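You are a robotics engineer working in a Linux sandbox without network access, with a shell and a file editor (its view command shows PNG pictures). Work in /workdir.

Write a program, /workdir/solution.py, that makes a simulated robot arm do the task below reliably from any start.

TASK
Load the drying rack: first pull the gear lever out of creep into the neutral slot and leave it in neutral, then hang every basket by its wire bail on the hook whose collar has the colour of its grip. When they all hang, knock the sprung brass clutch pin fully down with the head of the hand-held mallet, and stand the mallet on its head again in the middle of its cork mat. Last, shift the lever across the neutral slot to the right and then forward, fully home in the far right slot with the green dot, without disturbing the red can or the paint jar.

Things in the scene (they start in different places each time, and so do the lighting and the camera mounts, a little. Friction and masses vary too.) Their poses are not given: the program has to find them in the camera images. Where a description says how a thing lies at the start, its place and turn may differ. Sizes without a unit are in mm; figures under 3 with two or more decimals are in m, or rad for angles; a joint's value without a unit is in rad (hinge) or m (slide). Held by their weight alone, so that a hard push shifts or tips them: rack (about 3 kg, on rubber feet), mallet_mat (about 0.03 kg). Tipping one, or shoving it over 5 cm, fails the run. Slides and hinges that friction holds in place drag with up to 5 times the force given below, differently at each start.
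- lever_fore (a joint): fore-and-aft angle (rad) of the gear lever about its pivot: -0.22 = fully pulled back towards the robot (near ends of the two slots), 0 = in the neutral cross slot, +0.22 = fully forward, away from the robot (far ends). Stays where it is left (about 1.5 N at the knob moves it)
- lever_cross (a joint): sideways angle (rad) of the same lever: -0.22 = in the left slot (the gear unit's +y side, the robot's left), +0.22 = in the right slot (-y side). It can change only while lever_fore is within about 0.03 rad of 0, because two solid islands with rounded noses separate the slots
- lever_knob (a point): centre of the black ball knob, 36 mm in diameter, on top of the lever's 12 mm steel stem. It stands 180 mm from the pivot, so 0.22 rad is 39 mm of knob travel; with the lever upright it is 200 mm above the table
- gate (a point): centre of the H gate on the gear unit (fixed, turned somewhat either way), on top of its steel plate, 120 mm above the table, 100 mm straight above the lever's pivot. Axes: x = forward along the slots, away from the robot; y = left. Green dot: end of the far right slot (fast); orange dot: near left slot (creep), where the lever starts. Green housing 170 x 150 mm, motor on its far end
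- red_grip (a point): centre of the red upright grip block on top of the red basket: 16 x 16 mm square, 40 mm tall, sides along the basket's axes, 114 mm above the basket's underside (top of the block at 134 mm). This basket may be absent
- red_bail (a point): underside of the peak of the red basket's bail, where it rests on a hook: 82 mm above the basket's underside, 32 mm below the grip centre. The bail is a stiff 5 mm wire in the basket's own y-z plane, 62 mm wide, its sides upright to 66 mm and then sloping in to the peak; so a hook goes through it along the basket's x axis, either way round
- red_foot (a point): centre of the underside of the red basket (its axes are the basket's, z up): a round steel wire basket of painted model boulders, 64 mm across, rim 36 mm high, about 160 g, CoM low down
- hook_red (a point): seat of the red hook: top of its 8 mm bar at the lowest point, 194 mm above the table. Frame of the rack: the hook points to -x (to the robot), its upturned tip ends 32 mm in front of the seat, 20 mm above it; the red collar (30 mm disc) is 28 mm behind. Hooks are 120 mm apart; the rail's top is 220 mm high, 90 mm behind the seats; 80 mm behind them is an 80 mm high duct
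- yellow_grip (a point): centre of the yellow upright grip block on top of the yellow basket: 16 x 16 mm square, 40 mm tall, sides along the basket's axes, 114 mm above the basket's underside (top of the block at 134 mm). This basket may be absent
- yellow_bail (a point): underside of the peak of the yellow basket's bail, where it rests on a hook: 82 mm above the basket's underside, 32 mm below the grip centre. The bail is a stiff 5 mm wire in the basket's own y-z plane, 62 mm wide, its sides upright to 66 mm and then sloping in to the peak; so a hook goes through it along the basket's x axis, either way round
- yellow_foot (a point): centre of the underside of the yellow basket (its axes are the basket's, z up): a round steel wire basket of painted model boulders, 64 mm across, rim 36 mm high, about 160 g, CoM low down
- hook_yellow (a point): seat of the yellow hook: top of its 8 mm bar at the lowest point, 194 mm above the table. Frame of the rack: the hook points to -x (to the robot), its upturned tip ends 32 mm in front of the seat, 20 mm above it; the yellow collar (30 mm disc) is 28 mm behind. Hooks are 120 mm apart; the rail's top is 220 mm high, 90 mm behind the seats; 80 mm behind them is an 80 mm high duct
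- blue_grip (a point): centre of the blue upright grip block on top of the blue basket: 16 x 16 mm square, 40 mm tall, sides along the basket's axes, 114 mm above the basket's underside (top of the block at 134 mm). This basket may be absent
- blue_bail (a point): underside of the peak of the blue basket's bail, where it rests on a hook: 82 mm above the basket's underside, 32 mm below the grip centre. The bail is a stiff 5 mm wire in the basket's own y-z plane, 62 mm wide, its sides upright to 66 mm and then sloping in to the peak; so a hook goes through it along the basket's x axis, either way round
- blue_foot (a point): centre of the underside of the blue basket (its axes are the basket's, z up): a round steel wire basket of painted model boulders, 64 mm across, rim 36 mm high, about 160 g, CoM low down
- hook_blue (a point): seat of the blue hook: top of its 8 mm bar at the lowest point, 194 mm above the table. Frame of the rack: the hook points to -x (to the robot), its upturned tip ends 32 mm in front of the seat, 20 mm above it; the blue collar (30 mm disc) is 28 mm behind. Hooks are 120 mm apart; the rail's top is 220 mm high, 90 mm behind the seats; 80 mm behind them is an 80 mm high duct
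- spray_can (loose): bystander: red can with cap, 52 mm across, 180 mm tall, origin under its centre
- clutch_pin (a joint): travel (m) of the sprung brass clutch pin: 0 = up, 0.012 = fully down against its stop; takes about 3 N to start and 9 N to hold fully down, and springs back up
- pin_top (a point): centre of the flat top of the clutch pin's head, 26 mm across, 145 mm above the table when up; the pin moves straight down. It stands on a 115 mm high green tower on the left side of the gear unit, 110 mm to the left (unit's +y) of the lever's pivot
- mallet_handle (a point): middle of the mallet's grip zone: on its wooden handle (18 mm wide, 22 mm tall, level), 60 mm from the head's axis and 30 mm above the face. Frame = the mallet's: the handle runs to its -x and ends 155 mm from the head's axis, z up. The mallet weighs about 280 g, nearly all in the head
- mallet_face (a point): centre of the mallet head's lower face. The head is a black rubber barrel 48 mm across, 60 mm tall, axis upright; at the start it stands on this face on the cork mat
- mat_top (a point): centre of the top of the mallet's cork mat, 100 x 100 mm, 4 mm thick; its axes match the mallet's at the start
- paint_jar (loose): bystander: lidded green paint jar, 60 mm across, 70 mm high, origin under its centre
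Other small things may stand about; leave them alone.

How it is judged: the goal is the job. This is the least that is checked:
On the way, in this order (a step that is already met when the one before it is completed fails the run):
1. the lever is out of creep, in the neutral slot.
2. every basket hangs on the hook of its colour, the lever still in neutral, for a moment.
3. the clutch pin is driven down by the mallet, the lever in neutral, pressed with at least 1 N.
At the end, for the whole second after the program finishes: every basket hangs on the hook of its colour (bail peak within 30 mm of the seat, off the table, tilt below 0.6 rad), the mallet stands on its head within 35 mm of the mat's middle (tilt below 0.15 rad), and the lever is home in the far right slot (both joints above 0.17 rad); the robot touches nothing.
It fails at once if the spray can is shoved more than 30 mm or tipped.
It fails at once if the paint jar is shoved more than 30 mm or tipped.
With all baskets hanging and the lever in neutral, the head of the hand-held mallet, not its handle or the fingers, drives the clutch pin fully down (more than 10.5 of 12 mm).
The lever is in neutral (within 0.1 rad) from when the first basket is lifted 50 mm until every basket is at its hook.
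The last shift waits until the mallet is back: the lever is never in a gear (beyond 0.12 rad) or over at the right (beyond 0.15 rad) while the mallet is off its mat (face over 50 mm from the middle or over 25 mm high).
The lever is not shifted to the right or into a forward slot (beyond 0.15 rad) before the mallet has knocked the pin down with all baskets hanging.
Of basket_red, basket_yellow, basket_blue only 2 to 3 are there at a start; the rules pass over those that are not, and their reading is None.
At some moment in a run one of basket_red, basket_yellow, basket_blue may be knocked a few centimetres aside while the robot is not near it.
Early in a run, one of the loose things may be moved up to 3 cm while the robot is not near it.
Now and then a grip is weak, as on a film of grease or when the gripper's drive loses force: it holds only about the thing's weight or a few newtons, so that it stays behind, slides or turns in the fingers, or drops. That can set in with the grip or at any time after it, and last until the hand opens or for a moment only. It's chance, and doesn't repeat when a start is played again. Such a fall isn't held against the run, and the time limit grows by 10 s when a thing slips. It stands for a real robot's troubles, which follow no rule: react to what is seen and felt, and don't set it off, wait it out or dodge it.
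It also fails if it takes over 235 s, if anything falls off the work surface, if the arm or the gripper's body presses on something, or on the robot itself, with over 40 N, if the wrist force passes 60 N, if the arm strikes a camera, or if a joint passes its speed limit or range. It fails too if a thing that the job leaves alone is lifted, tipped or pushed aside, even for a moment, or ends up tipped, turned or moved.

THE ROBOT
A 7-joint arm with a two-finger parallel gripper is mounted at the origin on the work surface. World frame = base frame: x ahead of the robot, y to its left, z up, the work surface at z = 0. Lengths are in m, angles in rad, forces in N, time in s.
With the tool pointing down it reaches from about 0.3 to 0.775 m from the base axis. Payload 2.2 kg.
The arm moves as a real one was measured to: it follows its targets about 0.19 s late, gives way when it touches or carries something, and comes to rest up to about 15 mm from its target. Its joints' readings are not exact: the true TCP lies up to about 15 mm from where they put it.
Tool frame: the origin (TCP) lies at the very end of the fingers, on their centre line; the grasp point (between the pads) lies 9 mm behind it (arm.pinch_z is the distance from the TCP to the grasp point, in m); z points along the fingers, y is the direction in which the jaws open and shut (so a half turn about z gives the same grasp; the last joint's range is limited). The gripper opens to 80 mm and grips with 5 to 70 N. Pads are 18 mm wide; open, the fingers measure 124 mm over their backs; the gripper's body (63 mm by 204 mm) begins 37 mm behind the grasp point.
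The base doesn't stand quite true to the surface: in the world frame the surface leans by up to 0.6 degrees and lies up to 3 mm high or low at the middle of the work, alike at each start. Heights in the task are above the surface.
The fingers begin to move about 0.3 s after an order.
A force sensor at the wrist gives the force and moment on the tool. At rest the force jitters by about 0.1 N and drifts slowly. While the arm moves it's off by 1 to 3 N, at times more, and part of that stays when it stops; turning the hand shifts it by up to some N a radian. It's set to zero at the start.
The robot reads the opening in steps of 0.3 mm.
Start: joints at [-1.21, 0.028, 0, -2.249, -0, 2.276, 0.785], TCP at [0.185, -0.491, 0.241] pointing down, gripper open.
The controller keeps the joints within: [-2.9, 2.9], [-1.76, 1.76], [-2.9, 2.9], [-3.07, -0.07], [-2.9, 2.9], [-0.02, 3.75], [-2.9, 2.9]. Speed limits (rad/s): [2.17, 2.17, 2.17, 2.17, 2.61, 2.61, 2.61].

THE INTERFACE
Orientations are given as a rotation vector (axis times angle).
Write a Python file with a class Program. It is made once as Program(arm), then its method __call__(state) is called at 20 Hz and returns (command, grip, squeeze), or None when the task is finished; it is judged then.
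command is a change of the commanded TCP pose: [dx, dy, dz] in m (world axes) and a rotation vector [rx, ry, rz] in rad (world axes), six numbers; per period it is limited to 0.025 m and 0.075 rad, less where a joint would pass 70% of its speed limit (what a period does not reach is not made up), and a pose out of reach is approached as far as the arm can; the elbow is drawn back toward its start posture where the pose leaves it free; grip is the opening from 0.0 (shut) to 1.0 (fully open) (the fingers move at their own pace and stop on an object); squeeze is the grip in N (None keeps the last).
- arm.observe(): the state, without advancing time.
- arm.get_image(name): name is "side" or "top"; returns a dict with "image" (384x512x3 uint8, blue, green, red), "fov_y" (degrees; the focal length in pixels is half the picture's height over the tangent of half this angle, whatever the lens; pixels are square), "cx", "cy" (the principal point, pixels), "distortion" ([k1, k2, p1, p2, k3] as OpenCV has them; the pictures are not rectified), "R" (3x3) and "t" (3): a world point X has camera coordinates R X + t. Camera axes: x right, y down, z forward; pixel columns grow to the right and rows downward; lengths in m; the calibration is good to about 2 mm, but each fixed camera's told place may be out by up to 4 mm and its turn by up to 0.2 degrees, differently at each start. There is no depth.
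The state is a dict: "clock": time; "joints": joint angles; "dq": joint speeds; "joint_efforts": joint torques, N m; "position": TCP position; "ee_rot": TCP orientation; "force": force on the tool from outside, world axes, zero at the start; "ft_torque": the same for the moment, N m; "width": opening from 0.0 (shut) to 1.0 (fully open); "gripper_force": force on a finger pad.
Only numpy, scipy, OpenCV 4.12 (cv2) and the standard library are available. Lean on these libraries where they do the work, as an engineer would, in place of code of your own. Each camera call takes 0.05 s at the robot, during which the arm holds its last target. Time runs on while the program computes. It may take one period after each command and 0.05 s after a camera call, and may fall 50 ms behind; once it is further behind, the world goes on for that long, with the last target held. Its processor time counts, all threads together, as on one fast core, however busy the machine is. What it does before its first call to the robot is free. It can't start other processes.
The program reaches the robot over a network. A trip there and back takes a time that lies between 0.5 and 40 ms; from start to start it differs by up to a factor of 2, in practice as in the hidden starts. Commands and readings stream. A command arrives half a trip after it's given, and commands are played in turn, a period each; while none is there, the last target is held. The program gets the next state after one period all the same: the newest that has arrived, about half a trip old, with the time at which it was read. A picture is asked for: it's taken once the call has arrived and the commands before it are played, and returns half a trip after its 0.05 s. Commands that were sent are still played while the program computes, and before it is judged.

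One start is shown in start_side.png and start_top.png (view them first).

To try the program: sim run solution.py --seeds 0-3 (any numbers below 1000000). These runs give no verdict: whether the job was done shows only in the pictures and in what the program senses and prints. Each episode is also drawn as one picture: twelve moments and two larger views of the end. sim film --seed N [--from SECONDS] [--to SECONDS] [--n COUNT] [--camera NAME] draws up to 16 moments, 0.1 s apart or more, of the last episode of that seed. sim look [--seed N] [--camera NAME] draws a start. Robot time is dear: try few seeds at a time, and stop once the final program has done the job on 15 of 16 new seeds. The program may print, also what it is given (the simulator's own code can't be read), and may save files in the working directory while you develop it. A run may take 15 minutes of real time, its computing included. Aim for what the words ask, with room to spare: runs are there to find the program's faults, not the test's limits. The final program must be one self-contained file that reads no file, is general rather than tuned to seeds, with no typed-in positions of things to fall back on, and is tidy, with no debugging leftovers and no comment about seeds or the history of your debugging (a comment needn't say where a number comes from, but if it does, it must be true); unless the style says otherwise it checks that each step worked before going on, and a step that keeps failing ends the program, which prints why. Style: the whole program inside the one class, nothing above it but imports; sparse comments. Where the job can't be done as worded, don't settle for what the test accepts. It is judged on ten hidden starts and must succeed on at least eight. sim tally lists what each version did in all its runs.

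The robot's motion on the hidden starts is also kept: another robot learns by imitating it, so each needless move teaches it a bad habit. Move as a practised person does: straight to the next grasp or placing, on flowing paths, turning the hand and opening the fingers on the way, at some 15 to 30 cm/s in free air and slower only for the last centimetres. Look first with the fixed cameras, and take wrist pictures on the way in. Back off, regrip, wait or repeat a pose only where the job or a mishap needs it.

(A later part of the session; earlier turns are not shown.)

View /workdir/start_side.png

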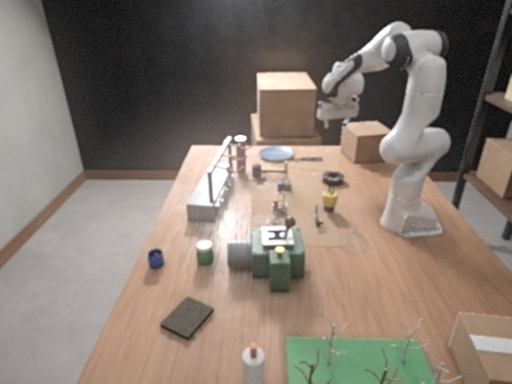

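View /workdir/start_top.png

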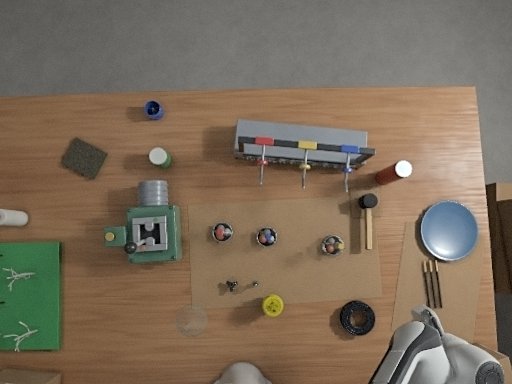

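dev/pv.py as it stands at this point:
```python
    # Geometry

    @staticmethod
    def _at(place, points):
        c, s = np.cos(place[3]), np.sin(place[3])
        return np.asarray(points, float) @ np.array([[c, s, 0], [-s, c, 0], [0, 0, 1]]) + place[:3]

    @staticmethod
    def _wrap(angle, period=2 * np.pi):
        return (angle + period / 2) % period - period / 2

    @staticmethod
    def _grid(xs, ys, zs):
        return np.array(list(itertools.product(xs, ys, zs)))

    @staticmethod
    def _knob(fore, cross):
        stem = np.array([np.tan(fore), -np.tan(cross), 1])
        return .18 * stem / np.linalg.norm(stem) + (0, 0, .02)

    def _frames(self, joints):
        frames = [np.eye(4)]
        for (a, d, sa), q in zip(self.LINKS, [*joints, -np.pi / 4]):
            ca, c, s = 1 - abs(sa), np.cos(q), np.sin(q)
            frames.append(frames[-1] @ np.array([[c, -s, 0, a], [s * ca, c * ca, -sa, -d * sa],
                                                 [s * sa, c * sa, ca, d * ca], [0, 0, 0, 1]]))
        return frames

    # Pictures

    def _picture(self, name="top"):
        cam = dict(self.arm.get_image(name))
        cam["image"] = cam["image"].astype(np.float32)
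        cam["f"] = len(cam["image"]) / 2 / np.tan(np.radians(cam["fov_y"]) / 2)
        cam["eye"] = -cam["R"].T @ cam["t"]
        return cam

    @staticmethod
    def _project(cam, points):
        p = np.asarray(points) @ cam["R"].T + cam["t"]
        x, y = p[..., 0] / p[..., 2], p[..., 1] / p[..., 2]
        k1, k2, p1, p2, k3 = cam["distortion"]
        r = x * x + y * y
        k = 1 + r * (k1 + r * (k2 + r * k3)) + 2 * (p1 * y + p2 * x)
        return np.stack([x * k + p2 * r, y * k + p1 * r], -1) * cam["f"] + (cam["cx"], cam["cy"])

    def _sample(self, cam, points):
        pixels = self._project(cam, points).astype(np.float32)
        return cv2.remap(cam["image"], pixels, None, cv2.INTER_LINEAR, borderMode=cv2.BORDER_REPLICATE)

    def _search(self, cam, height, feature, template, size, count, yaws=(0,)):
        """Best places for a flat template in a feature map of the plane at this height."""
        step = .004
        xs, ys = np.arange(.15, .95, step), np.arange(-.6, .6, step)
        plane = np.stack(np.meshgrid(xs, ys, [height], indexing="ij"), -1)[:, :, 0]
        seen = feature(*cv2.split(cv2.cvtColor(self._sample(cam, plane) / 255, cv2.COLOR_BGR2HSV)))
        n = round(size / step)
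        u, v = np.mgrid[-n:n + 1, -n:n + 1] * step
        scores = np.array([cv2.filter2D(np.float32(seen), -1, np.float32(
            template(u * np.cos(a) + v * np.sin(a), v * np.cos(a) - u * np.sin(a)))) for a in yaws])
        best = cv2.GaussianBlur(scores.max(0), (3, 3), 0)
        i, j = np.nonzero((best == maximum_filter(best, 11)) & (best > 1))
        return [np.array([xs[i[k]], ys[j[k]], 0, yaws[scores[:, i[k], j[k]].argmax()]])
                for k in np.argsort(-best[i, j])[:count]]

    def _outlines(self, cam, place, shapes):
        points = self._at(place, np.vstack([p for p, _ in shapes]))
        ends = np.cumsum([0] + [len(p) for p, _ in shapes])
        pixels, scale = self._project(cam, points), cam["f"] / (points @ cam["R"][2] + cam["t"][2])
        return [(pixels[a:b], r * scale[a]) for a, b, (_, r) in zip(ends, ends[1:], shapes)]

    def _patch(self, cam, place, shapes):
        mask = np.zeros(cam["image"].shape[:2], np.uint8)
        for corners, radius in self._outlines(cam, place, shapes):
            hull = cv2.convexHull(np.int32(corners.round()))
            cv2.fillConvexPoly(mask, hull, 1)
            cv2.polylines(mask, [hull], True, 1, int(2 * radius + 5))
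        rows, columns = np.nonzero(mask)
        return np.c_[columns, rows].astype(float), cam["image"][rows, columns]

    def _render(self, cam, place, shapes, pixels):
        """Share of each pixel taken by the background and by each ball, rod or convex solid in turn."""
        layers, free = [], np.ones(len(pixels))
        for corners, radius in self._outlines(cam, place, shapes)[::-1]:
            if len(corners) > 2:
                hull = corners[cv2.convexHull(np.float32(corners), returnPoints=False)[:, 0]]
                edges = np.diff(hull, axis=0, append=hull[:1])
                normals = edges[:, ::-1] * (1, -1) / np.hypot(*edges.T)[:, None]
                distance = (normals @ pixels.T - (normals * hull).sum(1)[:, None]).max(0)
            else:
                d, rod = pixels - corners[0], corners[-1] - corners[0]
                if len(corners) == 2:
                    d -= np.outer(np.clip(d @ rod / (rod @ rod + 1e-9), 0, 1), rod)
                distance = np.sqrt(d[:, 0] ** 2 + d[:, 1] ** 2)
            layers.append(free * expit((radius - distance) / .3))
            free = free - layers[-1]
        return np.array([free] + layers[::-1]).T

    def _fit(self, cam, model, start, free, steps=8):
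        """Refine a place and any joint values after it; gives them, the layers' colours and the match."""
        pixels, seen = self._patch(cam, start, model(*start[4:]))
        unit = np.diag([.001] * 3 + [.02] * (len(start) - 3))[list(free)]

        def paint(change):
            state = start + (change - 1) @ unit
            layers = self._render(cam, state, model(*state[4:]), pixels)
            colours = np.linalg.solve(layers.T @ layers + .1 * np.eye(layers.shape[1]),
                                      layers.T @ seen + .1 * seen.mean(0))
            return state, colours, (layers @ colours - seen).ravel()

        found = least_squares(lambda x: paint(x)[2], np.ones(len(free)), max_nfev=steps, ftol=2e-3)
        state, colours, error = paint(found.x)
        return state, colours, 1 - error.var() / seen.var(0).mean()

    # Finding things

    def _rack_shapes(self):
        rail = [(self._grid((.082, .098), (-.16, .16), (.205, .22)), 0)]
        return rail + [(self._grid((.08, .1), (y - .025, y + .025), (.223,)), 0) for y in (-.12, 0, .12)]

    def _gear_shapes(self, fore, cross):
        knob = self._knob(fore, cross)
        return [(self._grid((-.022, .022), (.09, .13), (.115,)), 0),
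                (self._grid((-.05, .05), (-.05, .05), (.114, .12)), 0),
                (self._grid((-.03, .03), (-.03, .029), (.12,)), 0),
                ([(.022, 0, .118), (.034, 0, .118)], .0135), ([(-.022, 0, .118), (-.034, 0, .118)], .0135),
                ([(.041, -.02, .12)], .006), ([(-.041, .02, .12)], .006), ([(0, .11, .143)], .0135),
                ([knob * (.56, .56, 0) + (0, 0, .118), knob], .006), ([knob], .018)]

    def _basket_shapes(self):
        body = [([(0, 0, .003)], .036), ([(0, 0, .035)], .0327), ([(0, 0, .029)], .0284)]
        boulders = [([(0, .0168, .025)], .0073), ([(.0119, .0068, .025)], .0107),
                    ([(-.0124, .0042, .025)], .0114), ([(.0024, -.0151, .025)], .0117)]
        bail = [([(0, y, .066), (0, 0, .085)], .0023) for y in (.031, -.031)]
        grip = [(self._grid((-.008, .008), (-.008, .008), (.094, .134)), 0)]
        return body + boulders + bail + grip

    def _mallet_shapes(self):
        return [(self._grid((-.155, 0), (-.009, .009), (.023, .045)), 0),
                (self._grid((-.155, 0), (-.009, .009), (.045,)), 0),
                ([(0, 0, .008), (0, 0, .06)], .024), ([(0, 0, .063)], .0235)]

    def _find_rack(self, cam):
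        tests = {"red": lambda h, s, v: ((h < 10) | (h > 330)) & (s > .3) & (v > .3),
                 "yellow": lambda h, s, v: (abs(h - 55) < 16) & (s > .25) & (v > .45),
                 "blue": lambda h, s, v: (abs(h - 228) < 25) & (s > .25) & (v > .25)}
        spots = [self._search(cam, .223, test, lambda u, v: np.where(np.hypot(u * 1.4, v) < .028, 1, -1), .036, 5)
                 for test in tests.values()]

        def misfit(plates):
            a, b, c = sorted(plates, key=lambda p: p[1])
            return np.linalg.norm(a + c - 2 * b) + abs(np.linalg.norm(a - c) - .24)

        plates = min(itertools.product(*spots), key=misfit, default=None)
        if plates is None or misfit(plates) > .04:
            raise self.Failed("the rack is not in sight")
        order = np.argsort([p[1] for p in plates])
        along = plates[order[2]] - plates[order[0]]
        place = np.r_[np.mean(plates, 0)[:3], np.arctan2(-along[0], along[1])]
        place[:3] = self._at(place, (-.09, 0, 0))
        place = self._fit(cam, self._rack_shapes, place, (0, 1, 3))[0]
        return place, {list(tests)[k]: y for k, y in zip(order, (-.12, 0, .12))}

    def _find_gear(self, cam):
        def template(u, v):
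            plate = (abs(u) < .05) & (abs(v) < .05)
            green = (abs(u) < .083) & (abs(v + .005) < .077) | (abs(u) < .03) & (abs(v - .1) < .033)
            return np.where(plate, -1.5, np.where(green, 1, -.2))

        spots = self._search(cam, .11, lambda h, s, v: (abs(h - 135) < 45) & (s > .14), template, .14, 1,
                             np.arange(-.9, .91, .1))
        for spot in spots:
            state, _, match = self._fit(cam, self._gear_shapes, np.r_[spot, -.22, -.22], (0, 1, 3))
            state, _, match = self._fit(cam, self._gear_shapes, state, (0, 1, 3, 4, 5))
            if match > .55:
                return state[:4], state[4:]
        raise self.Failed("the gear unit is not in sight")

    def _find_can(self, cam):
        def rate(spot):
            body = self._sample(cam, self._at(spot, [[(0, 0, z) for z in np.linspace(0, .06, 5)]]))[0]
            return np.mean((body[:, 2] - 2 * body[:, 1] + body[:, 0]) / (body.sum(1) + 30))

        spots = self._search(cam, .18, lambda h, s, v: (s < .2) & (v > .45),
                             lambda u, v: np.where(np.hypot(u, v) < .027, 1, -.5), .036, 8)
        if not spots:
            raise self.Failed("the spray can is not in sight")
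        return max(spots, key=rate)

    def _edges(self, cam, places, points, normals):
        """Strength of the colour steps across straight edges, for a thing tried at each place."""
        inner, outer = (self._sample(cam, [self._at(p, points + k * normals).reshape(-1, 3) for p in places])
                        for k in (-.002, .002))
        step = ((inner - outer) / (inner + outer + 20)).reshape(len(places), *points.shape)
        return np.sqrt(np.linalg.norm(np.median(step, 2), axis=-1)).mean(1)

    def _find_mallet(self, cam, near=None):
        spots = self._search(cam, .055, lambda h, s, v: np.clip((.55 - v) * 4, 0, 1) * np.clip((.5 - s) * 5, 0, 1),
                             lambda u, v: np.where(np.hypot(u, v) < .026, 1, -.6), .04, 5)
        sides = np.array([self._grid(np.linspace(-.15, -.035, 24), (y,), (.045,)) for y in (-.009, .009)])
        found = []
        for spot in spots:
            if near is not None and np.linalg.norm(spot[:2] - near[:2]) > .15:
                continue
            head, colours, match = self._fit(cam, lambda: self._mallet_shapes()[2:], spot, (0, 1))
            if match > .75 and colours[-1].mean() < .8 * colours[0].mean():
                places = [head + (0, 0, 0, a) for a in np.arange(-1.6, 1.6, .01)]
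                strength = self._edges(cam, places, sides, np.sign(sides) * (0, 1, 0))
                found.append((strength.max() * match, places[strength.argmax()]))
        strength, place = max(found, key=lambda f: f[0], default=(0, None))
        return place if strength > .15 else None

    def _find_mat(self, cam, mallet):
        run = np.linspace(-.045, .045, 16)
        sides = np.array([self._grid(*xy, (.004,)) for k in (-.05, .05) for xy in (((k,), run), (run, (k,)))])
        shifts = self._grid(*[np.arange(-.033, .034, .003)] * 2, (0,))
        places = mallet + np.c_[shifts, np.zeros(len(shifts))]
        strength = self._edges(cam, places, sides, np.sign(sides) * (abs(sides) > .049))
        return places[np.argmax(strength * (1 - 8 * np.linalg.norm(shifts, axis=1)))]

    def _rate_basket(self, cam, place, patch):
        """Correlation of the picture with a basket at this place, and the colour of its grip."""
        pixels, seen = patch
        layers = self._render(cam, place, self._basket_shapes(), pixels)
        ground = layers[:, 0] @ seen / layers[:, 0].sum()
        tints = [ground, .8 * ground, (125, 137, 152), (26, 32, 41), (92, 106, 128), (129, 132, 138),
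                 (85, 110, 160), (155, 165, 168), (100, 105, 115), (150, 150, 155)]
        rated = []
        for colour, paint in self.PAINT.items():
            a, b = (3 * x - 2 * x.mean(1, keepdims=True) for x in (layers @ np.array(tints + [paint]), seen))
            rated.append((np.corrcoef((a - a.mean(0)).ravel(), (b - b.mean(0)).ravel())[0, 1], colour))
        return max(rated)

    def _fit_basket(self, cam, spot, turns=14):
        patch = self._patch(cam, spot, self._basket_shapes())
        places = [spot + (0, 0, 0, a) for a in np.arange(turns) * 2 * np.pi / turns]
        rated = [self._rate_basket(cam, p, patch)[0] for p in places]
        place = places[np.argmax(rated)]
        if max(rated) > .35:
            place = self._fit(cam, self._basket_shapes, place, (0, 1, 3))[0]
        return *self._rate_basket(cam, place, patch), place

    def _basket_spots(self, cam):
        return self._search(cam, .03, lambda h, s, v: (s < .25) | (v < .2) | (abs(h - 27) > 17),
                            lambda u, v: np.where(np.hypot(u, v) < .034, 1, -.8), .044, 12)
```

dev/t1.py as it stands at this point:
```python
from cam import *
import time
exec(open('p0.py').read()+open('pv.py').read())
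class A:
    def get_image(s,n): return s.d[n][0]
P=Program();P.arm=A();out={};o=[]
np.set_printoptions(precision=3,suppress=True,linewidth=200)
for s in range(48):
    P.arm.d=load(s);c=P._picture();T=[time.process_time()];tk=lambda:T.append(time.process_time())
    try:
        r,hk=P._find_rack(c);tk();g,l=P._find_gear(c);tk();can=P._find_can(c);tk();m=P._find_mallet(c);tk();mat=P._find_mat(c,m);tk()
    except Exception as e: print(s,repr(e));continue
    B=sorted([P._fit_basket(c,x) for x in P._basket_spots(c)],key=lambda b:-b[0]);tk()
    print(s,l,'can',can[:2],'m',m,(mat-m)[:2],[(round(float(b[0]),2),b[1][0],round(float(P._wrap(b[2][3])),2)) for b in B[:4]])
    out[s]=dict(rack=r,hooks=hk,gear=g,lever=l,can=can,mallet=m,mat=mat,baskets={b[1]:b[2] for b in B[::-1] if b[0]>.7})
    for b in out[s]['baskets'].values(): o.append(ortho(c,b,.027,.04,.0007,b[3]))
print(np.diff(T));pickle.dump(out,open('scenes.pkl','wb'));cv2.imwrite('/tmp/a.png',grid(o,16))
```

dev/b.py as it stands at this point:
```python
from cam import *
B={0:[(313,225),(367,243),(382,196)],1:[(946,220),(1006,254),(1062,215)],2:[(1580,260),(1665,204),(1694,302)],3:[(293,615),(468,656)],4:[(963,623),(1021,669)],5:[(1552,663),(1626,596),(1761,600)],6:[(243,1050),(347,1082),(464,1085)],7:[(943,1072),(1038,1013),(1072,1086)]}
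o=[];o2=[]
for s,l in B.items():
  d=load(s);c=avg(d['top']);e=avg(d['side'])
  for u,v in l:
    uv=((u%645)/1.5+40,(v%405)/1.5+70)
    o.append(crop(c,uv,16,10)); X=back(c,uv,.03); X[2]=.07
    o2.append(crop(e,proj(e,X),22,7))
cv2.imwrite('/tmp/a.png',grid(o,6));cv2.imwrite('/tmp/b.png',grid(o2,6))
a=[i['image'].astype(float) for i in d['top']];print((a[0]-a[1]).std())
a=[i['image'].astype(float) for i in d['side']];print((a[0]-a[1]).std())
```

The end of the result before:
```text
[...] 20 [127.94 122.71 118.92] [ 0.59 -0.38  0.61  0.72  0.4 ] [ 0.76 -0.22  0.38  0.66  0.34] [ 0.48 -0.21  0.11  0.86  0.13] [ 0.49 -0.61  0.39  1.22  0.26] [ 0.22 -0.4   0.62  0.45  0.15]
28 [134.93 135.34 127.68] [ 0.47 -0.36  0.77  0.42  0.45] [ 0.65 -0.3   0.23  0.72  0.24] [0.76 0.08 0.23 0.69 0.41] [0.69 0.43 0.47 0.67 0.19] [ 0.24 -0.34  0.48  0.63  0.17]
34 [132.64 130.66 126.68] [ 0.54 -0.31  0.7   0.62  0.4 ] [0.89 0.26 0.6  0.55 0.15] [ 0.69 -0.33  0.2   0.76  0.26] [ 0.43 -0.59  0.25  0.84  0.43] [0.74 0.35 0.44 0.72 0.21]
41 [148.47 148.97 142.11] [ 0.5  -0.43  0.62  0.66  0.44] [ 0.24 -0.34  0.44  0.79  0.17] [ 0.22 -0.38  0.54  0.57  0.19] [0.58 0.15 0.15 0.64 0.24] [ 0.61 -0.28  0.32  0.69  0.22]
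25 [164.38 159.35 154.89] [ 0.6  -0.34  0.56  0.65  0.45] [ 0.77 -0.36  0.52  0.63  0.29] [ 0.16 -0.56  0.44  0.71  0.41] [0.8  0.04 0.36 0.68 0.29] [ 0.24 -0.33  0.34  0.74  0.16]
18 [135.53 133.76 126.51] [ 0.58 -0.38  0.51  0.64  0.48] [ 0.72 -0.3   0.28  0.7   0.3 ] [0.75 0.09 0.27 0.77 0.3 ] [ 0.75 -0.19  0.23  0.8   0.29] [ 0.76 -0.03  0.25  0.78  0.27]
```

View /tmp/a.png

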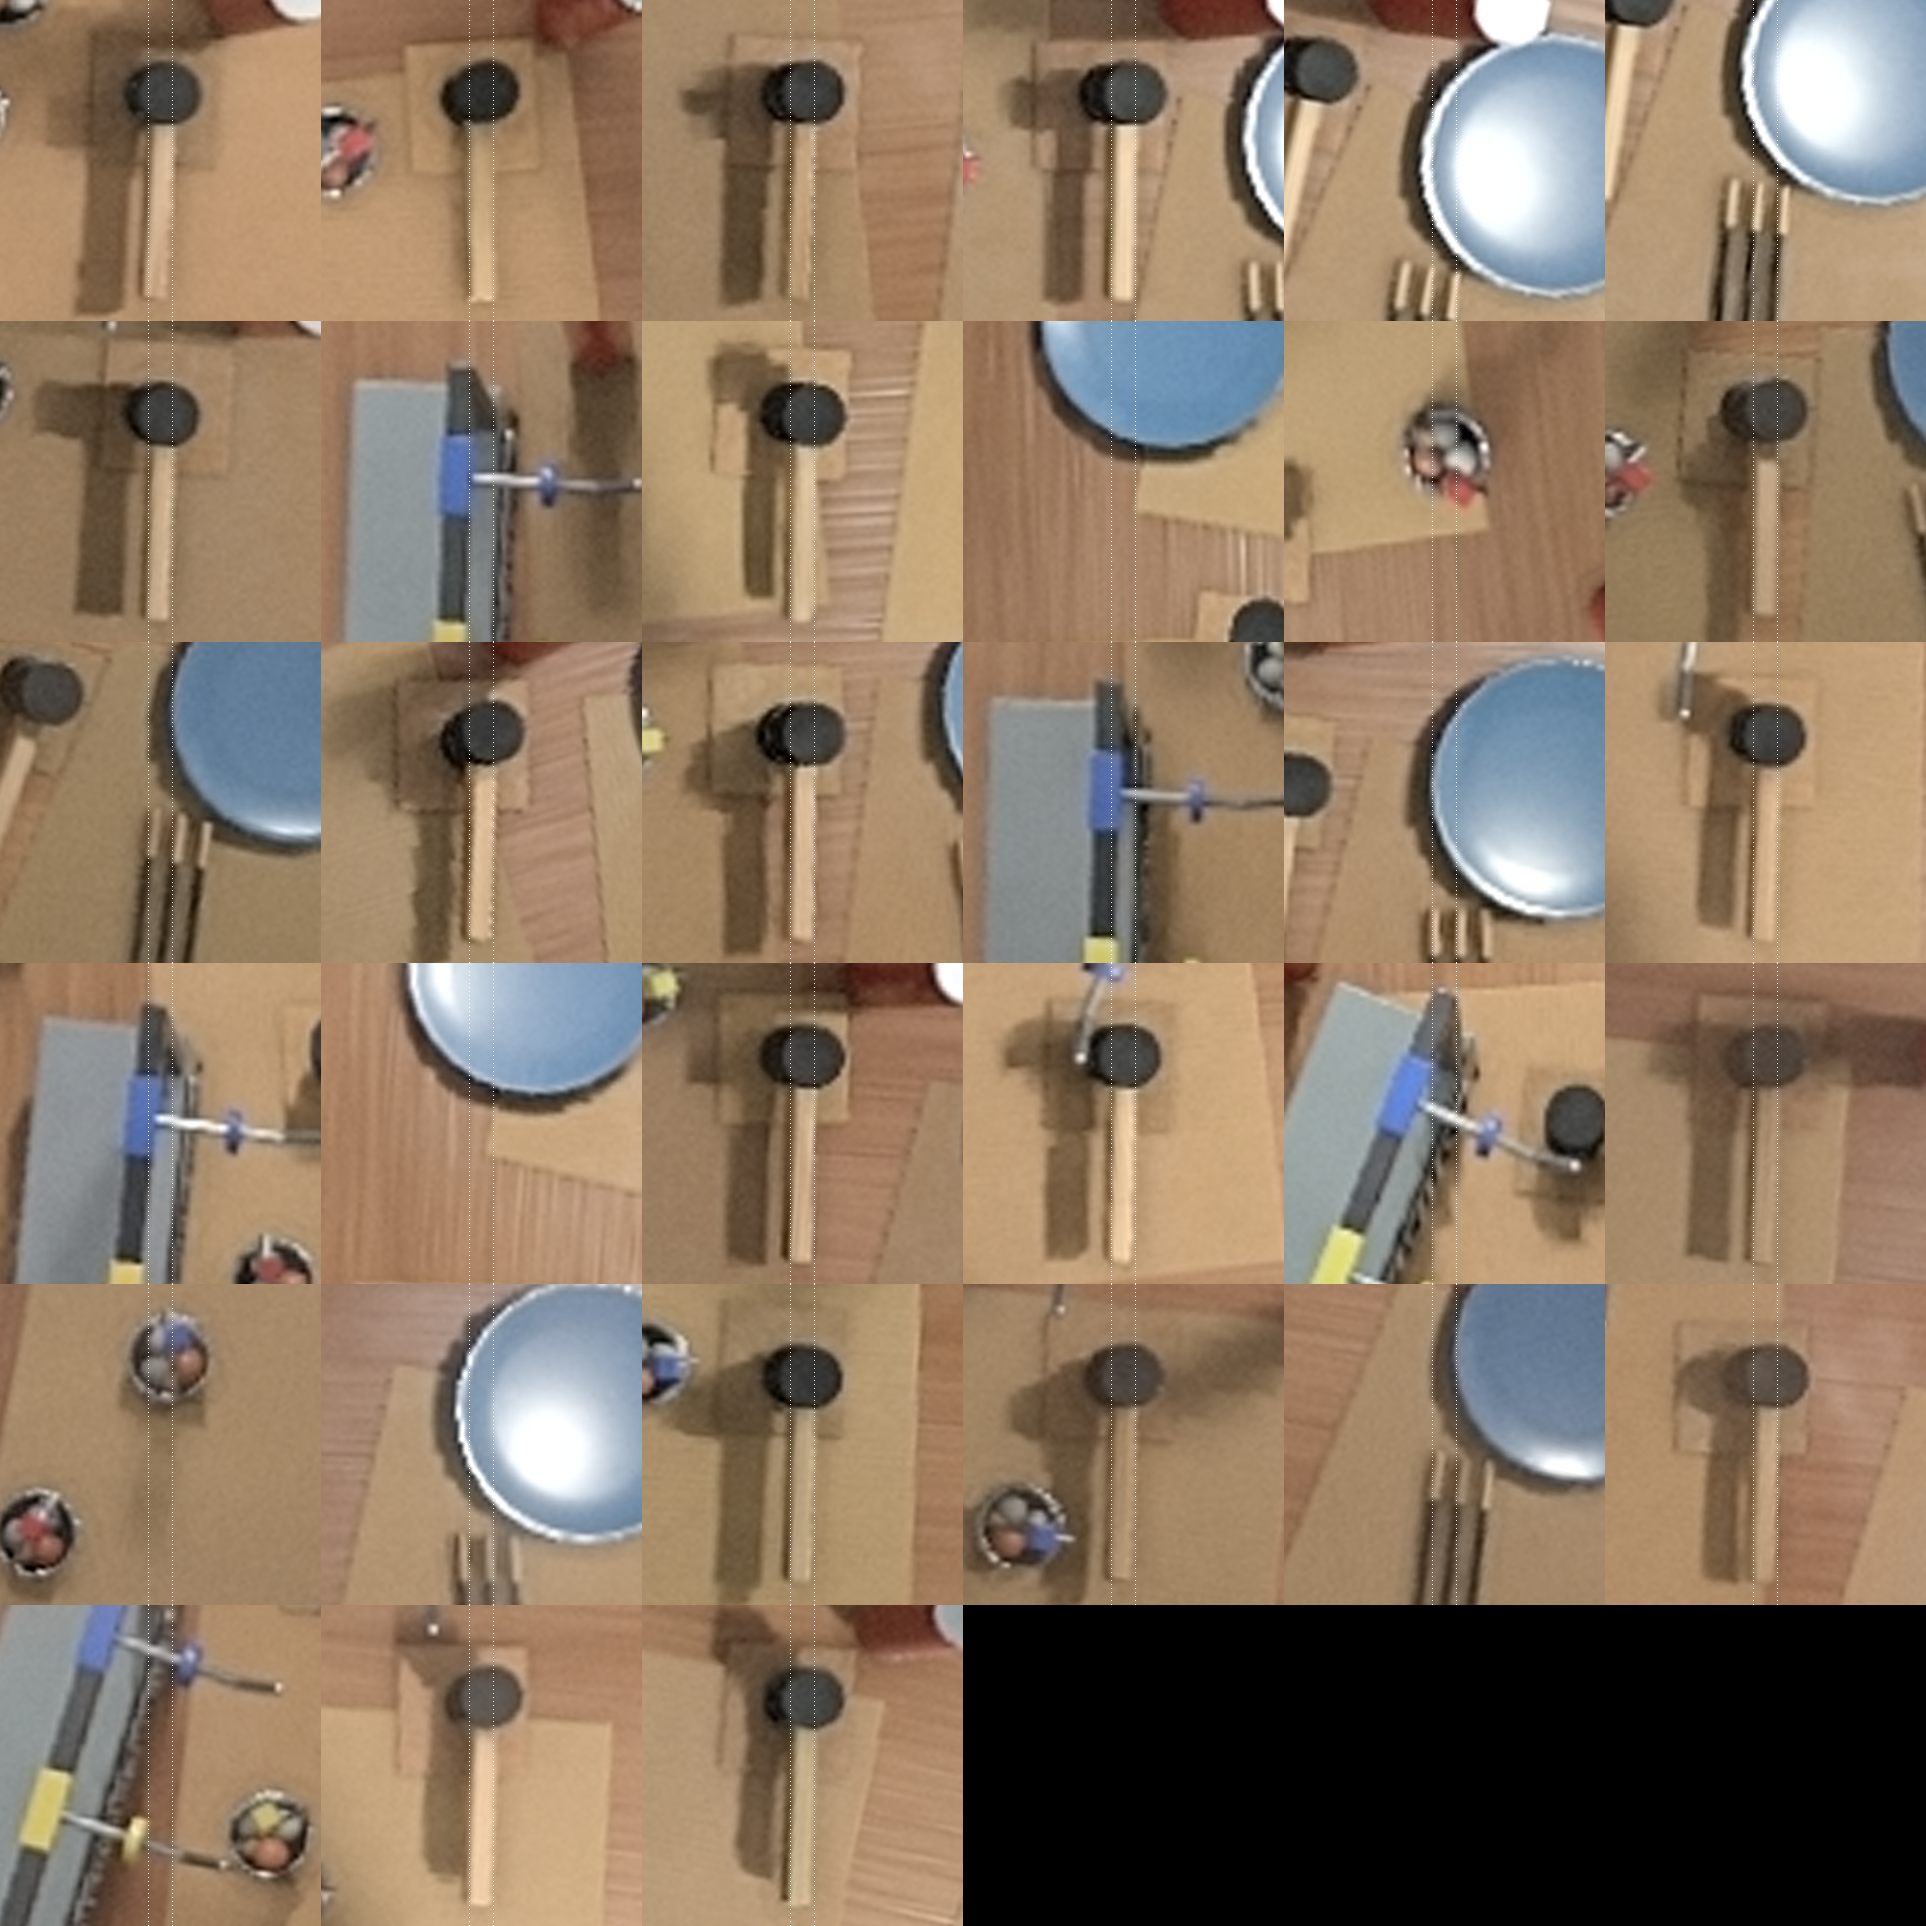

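```bash
cd /workdir/dev; export OMP_NUM_THREADS=1; python3 - <<'E'
s=open('pv.py').read()
a=s.index("    def _find_mallet");b=s.index("    def _find_mat(")
s=s[:a]+'''    def _find_mallet(self, cam, near=None):
        spots = self._search(cam, .055, lambda h, s, v: np.clip((.6 - v) * 4, 0, 1) * np.clip((.45 - s) * 5, 0, 1),
                             lambda u, v: np.where(np.hypot(u, v) < .026, 1, -.6), .04, 6)
        sides = np.array([self._grid(np.linspace(-.15, -.035, 24), (y,), (.045,)) for y in (-.009, .009)])
        grey = cv2.transform(cam["image"], np.full((3, 3), 1 / 3))
        unshaded = dict(cam, image=200 * cam["image"] / (grey + 10) + .15 * grey)
        found = []
        for spot in spots:
            if near is not None and np.linalg.norm(spot[:2] - near[:2]) > .08:
                continue
            head, _, match = self._fit(unshaded, self._head_shapes, spot, (0, 1))
            if match > .5:
                places = [head + (0, 0, 0, a) for a in np.arange(-1.6, 1.6, .015)]
                strength = self._edges(cam, places, sides, np.sign(sides) * (0, 1, 0))
                place = places[strength.argmax()]
                wood = np.median(self._sample(cam, self._at(place, sides * (1, .3, 1))), (0, 1))
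                found.append((strength.max() * match * (wood[2] > 1.25 * wood[0]), place))
        strength, place = max(found, key=lambda f: f[0], default=(0, None))
        self.dbg = np.sort([f[0] for f in found])[::-1]
        return place if strength > .2 else None

'''+s[b:]
a=s.index("    def _mallet_shapes");b=s.index("    def _find_rack(")
s=s[:a]+'''    def _head_shapes(self):
        return [([(0, 0, .008), (0, 0, .06)], .024), ([(0, 0, .063)], .0235)]

'''+s[b:]
s=s.replace("lambda h, s, v: (s < .2) & (v > .45),","lambda h, s, v: (s < .2) & (v > .4),").replace("1, -.5), .036, 8)","1, -.5), .04, 16)")
s=s.replace("lambda h, s, v: (s < .25) | (v < .2) | (abs(h - 27) > 17),\n                            lambda u, v: np.where(np.hypot(u, v) < .034, 1, -.8), .044, 12)",
"""busy, lambda u, v: np.where(np.hypot(u, v) < .036, 1, -.6), .048, 12)""").replace("    def _basket_spots(self, cam):\n","""    def _basket_spots(self, cam):
        def busy(h, s, v):
            contrast = cv2.morphologyEx(np.log(v + .1), cv2.MORPH_GRADIENT, np.ones((3, 3)))
            return np.clip(contrast * 3, 0, 1) + ((s < .27) | (abs(h - 27) > 20))

""")
open('pv.py','w').write(s)
t=open('t1.py').read().replace("'m',m,","'m',m,P.dbg,").replace("B=sorted([P._fit_basket(c,x) for x in P._basket_spots(c)]","B=sorted([(*P._fit_basket(c,x),i) for i,x in enumerate(P._basket_spots(c))]").replace("b[1][0],","b[1][0]+str(b[3]),").replace("b[0]>.7","b[0]>.62")
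t=t.replace("    for b in out","    im=ortho(c,mat,.004,.08,.001,mat[3]);im[[30,130],::8]=255;im[::8,[30,130]]=255;i2=ortho(c,can,.18,.08,.001)[:,40:120];o2.append(np.hstack([im,i2]))\n    for b in out").replace("o=[]","o=[];o2=[]")+"cv2.imwrite('/tmp/b.png',grid(o2,8))\n"
open('t1.py','w').write(t)
E
python3 t1.py
```

View /tmp/a.png

View /tmp/b.png

```text
0 [-0.193 -0.205] can [ 0.57  -0.372] m [ 0.498 -0.302  0.    -0.025] [0.309 0.   ] [0. 0.] [(0.84, 'r4', -1.07), (0.84, 'y3', 0.29), (0.81, 'b2', -0.57), (0.43, 'y6', -2.8)]
1 [-0.188 -0.214] can [0.774 0.14 ] m [ 0.567 -0.365  0.    -0.07 ] [0.276 0.144] [-0.006 -0.006] [(0.84, 'b1', -0.65), (0.83, 'y2', 0.11), (0.77, 'r3', 0.52), (0.34, 'y0', 2.24)]
2 [-0.202 -0.196] can [ 0.698 -0.476] m [ 0.471 -0.414  0.    -0.115] [0.275 0.136] [-0.006 -0.003] [(0.84, 'y4', 0.32), (0.83, 'b3', 0.07), (0.73, 'r2', 0.15), (0.44, 'y6', -2.7)]
3 [-0.197 -0.237] can [ 0.57  -0.572] m [ 0.503 -0.504  0.    -0.01 ] [0.38  0.151 0.   ] [-0.009  0.003] [(0.82, 'y2', 0.44), (0.69, 'r1', 0.12), (0.44, 'y4', -1.6), (0.31, 'y3', -2.69)]
4 [-0.18  -0.213] can [ 0.53 -0.38] m [ 0.437 -0.304  0.     0.095] [0.318 0.   ] [ 0.006 -0.012] [(0.83, 'y2', 0.72), (0.74, 'b3', 0.21), (0.46, 'b7', 1.53), (0.35, 'y10', 0.0)]
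5 [-0.219 -0.199] can [0.718 0.2  ] m [ 0.407 -0.442  0.    -0.085] [0.303 0.   ] [0.    0.003] [(0.83, 'y4', -0.07), (0.75, 'b3', -0.42), (0.69, 'r2', 0.85), (0.46, 'b9', -0.07)]
6 [-0.181 -0.197] can [ 0.63 -0.54] m [ 0.443 -0.611  0.     0.185] [0.364 0.316 0.133 0.123] [ 0.015 -0.033] [(0.83, 'y3', -0.53), (0.78, 'b1', -0.25), (0.73, 'r4', 0.58), (0.3, 'b7', 0.0)]
7 [-0.185 -0.215] can [ 0.566 -0.532] m [ 0.498 -0.467  0.    -0.31 ] [0.319 0.101 0.   ] [-0.003  0.003] [(0.86, 'y2', 0.12), (0.82, 'b1', -0.43), (0.79, 'r4', -0.34), (0.32, 'y6', 0.0)]
8 [-0.212 -0.208] can [ 0.598 -0.528] m [ 0.464 -0.487  0.    -0.1  ] [0.342 0.126] [0.006 0.006] [(0.8, 'b1', -0.68), (0.79, 'r4', -0.49), (0.72, 'y3', 0.05), (0.33, 'y7', 0.0)]
9 [-0.224 -0.207] can [ 0.686 -0.476] m [ 0.456 -0.328  0.     0.035] [0.289 0.112 0.    0.   ] [-0.006 -0.015] [(0.83, 'b0', 0.48), (0.71, 'r2', 0.17), (0.57, 'b9', 1.24), (0.31, 'y4', -1.44)]
10 [-0.2   -0.204] can [ 0.578 -0.512] m [ 0.513 -0.449  0.     0.05 ] [0.393 0.137 0.   ] [-0.003  0.003] [(0.83, 'b1', 0.19), (0.78, 'y3', 0.35), (0.78, 'r5', 0.03), (0.28, 'b7', -1.35)]
11 TypeError("unsupported operand type(s) for +: 'NoneType' and 'float'")
12 TypeError("unsupported operand type(s) for +: 'NoneType' and 'float'")
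13 [-0.17  -0.197] can [ 0.706 -0.536] m [ 0.53  -0.485  0.    -0.085] [0.247 0.104] [-0.003 -0.006] [(0.85, 'y1', -0.5), (0.83, 'r2', 0.4), (0.32, 'b4', -2.27), (0.29, 'b0', -1.8)]
14 [-0.195 -0.194] can [0.714 0.2  ] m [ 0.449 -0.298  0.     0.11 ] [0.283 0.    0.   ] [-0.006 -0.012] [(0.86, 'b0', 0.45), (0.78, 'y2', 0.38), (0.52, 'b7', 1.6), (0.33, 'r4', -2.2)]
15 [-0.195 -0.202] can [ 0.63  -0.516] m [ 0.494 -0.457  0.    -0.265] [0.258] [ 0.006 -0.003] [(0.8, 'b1', 0.27), (0.79, 'r2', 0.55), (0.34, 'y7', 0.0), (0.3, 'r8', 0.9)]
16 TypeError("unsupported operand type(s) for +: 'NoneType' and 'float'")
17 [-0.187 -0.218] can [ 0.782 -0.088] m [ 0.516 -0.447  0.     0.005] [0.379] [ 0.006 -0.006] [(0.81, 'r2', 0.78), (0.77, 'b0', -0.02), (0.76, 'y3', -0.36), (0.31, 'y4', -2.69)]
18 [-0.195 -0.201] can [ 0.654 -0.44 ] m [ 0.582 -0.38   0.     0.215] [0.292 0.   ] [-0.006 -0.018] [(0.82, 'b0', -0.02), (0.74, 'y4', 0.54), (0.67, 'r2', 0.44), (0.42, 'y8', -1.35)]
19 [-0.208 -0.207] can [ 0.638 -0.464] m [ 0.599 -0.328  0.    -0.01 ] [0.348 0.   ] [-0.006 -0.003] [(0.81, 'b0', -0.55), (0.76, 'r3', 0.18), (0.75, 'y4', -0.2), (0.27, 'r5', -2.78)]
20 [-0.188 -0.214] can [0.754 0.14 ] m [ 0.59  -0.382  0.     0.11 ] [0.262 0.214 0.   ] [-0.003 -0.003] [(0.81, 'r3', -0.32), (0.8, 'b1', 0.33), (0.49, 'y4', -3.01), (0.32, 'b10', -0.9)]
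21 [-0.171 -0.2  ] can [ 0.542 -0.556] m [ 0.473 -0.486  0.    -0.22 ] [0.375 0.108 0.   ] [0.    0.006] [(0.82, 'b0', 0.02), (0.75, 'r4', -0.08), (0.66, 'y3', -0.83), (0.34, 'y9', 0.78)]
22 [-0.217 -0.205] can [ 0.534 -0.564] m [ 0.44  -0.611  0.     0.17 ] [0.385] [0.021 0.024] [(0.83, 'b1', -0.41), (0.79, 'r2', -0.07), (0.75, 'y4', -0.41), (0.39, 'y0', 2.08)]
23 [-0.184 -0.198] can [ 0.554 -0.448] m [ 0.503 -0.37   0.     0.095] [0.301 0.113] [-0.006 -0.003] [(0.84, 'y2', 0.08), (0.81, 'r0', 0.34), (0.34, 'y3', -2.69), (0.23, 'b6', -0.9)]
24 [-0.177 -0.193] can [ 0.618 -0.476] m [ 0.588 -0.354  0.     0.08 ] [0.281 0.   ] [-0.009  0.   ] [(0.85, 'b1', 0.18), (0.75, 'y3', -0.34), (0.74, 'r4', -1.13), (0.41, 'y6', -2.64)]
25 [-0.211 -0.212] can [ 0.81  -0.056] m [ 0.601 -0.341  0.     0.095] [0.282] [-0.006  0.003] [(0.76, 'b2', -0.55), (0.74, 'r6', -0.07), (0.58, 'y4', -0.05), (0.32, 'y9', 0.0)]
26 [-0.188 -0.216] can [0.734 0.128] m [ 0.538 -0.323  0.     0.08 ] [0.273 0.   ] [-0.003 -0.012] [(0.88, 'r2', 0.12), (0.79, 'b1', 0.57), (0.35, 'b9', 1.8), (0.34, 'y4', -2.69)]
27 [-0.213 -0.213] can [ 0.666 -0.552] m [ 0.514 -0.482  0.     0.125] [0.342 0.   ] [ 0.012 -0.006] [(0.83, 'b0', 0.4), (0.81, 'y3', -0.55), (0.71, 'r1', 0.09), (0.43, 'b5', -0.2)]
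28 [-0.198 -0.206] can [ 0.626 -0.52 ] m [ 0.47  -0.359  0.     0.05 ] [0.307] [0.    0.009] [(0.81, 'y3', 0.36), (0.79, 'b2', 0.11), (0.42, 'b5', 1.4), (0.31, 'r4', -2.95)]
29 [-0.215 -0.208] can [ 0.706 -0.524] m [ 0.432 -0.474  0.    -0.1  ] [0.291 0.118] [ 0.009 -0.006] [(0.83, 'y0', -0.03), (0.83, 'r3', 0.66), (0.81, 'b1', -0.39), (0.47, 'b5', -0.07)]
30 [-0.197 -0.202] can [ 0.538 -0.52 ] m [ 0.465 -0.456  0.    -0.235] [0.302 0.   ] [0.003 0.   ] [(0.81, 'b1', 0.31), (0.79, 'r3', 0.3), (0.49, 'b5', 1.27), (0.33, 'r0', -1.71)]
31 [-0.171 -0.214] can [ 0.646 -0.476] m [ 0.448 -0.427  0.    -0.085] [0.307] [0.009 0.   ] [(0.84, 'y4', -0.47), (0.84, 'b0', 0.05), (0.63, 'r2', -0.46), (0.35, 'r8', 0.0)]
32 [-0.199 -0.203] can [ 0.686 -0.54 ] m [ 0.477 -0.443  0.    -0.07 ] [0.327 0.135] [-0.003  0.   ] [(0.84, 'b1', 0.48), (0.81, 'y3', -0.21), (0.33, 'y6', 1.35), (0.3, 'r4', -2.67)]
33 [-0.217 -0.22 ] can [ 0.614 -0.516] m [ 0.484 -0.431  0.    -0.13 ] [0.283] [0.003 0.   ] [(0.86, 'b1', -0.56), (0.85, 'r3', -0.03), (0.45, 'b5', -0.05), (0.34, 'r0', 2.24)]
34 [-0.198 -0.205] can [ 0.642 -0.516] m [ 0.44  -0.611  0.     0.17 ] [0.331 0.299 0.109 0.   ] [ 0.021 -0.033] [(0.8, 'y4', -0.69), (0.75, 'b2', -0.03), (0.34, 'b6', 1.8), (0.31, 'y3', -3.03)]
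35 [-0.18  -0.206] can [ 0.622 -0.532] m [ 0.497 -0.487  0.     0.02 ] [0.243 0.    0.   ] [0.003 0.003] [(0.84, 'b1', -0.54), (0.77, 'r2', -0.36), (0.47, 'b8', -0.04), (0.31, 'r4', 0.45)]
36 [-0.208 -0.214] can [ 0.638 -0.54 ] m [ 0.452 -0.505  0.    -0.085] [0.319 0.   ] [0. 0.] [(0.74, 'b1', 0.15), (0.73, 'y4', -0.35), (0.67, 'r3', 0.5), (0.44, 'y8', -0.12)]
37 [-0.222 -0.223] can [0.702 0.14 ] m [ 0.614 -0.332  0.     0.095] [0.345 0.   ] [0.012 0.006] [(0.84, 'b1', 0.44), (0.82, 'y2', 0.49), (0.72, 'r5', -0.65), (0.42, 'b6', 0.45)]
38 [-0.199 -0.207] can [ 0.774 -0.572] m [ 0.491 -0.51   0.    -0.1  ] [0.276] [0.    0.003] [(0.74, 'b3', 0.35), (0.6, 'r1', -0.13), (0.48, 'b6', 0.11), (0.34, 'b0', 2.24)]
39 [-0.171 -0.194] can [ 0.658 -0.5  ] m [ 0.535 -0.445  0.     0.05 ] [0.353 0.   ] [-0.006  0.009] [(0.8, 'r1', -0.29), (0.79, 'y4', 0.5), (0.66, 'b3', -0.69), (0.36, 'y5', 0.98)]
40 [-0.184 -0.191] can [ 0.666 -0.5  ] m [ 0.515 -0.468  0.     0.02 ] [0.366 0.338] [0.006 0.   ] [(0.76, 'y2', 0.48), (0.75, 'b3', -0.57), (0.74, 'r5', -0.98), (0.34, 'r10', 0.0)]
41 [-0.209 -0.211] can [ 0.666 -0.476] m [ 0.495 -0.431  0.     0.095] [0.268 0.   ] [-0.006  0.   ] [(0.78, 'r1', 0.04), (0.75, 'y4', -0.96), (0.29, 'r3', -2.71), (0.28, 'b6', -0.9)]
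42 [-0.213 -0.2  ] can [ 0.574 -0.552] m [ 0.514 -0.462  0.    -0.115] [0.362 0.   ] [ 0.003 -0.003] [(0.82, 'b2', -0.26), (0.78, 'y4', -0.52), (0.67, 'r3', 0.23), (0.39, 'b5', -2.78)]
43 [-0.196 -0.206] can [ 0.63  -0.516] m [ 0.426 -0.458  0.    -0.25 ] [0.292 0.124 0.123] [0.003 0.   ] [(0.82, 'r2', -0.45), (0.82, 'y3', 0.44), (0.76, 'b0', 0.53), (0.36, 'r5', -2.69)]
44 [-0.184 -0.203] can [ 0.538 -0.472] m [ 0.455 -0.405  0.     0.065] [0.357 0.114] [ 0.006 -0.006] [(0.87, 'b0', 0.33), (0.85, 'y2', 0.16), (0.78, 'r3', -0.09), (0.34, 'y5', -2.69)]
45 [-0.202 -0.207] can [ 0.646 -0.54 ] m [ 0.547 -0.475  0.    -0.07 ] [0.262 0.132] [-0.003 -0.003] [(0.8, 'b2', -0.45), (0.77, 'y3', 0.26), (0.4, 'y0', 2.16), (0.4, 'b8', 0.18)]
46 [-0.201 -0.209] can [ 0.642 -0.5  ] m [ 0.548 -0.452  0.    -0.16 ] [0.312 0.154 0.   ] [-0.009 -0.003] [(0.78, 'b2', 0.33), (0.56, 'r3', -0.76), (0.4, 'r11', -1.83), (0.3, 'y9', 1.35)]
47 [-0.194 -0.217] can [ 0.718 -0.54 ] m [ 0.461 -0.471  0.    -0.07 ] [0.338 0.121] [-0.009 -0.009] [(0.85, 'y3', 0.36), (0.84, 'b1', -1.0), (0.76, 'r4', 0.65), (0.49, 'b9', 0.1)]
[0.023 0.065 0.005 0.034 0.009 0.148]
```

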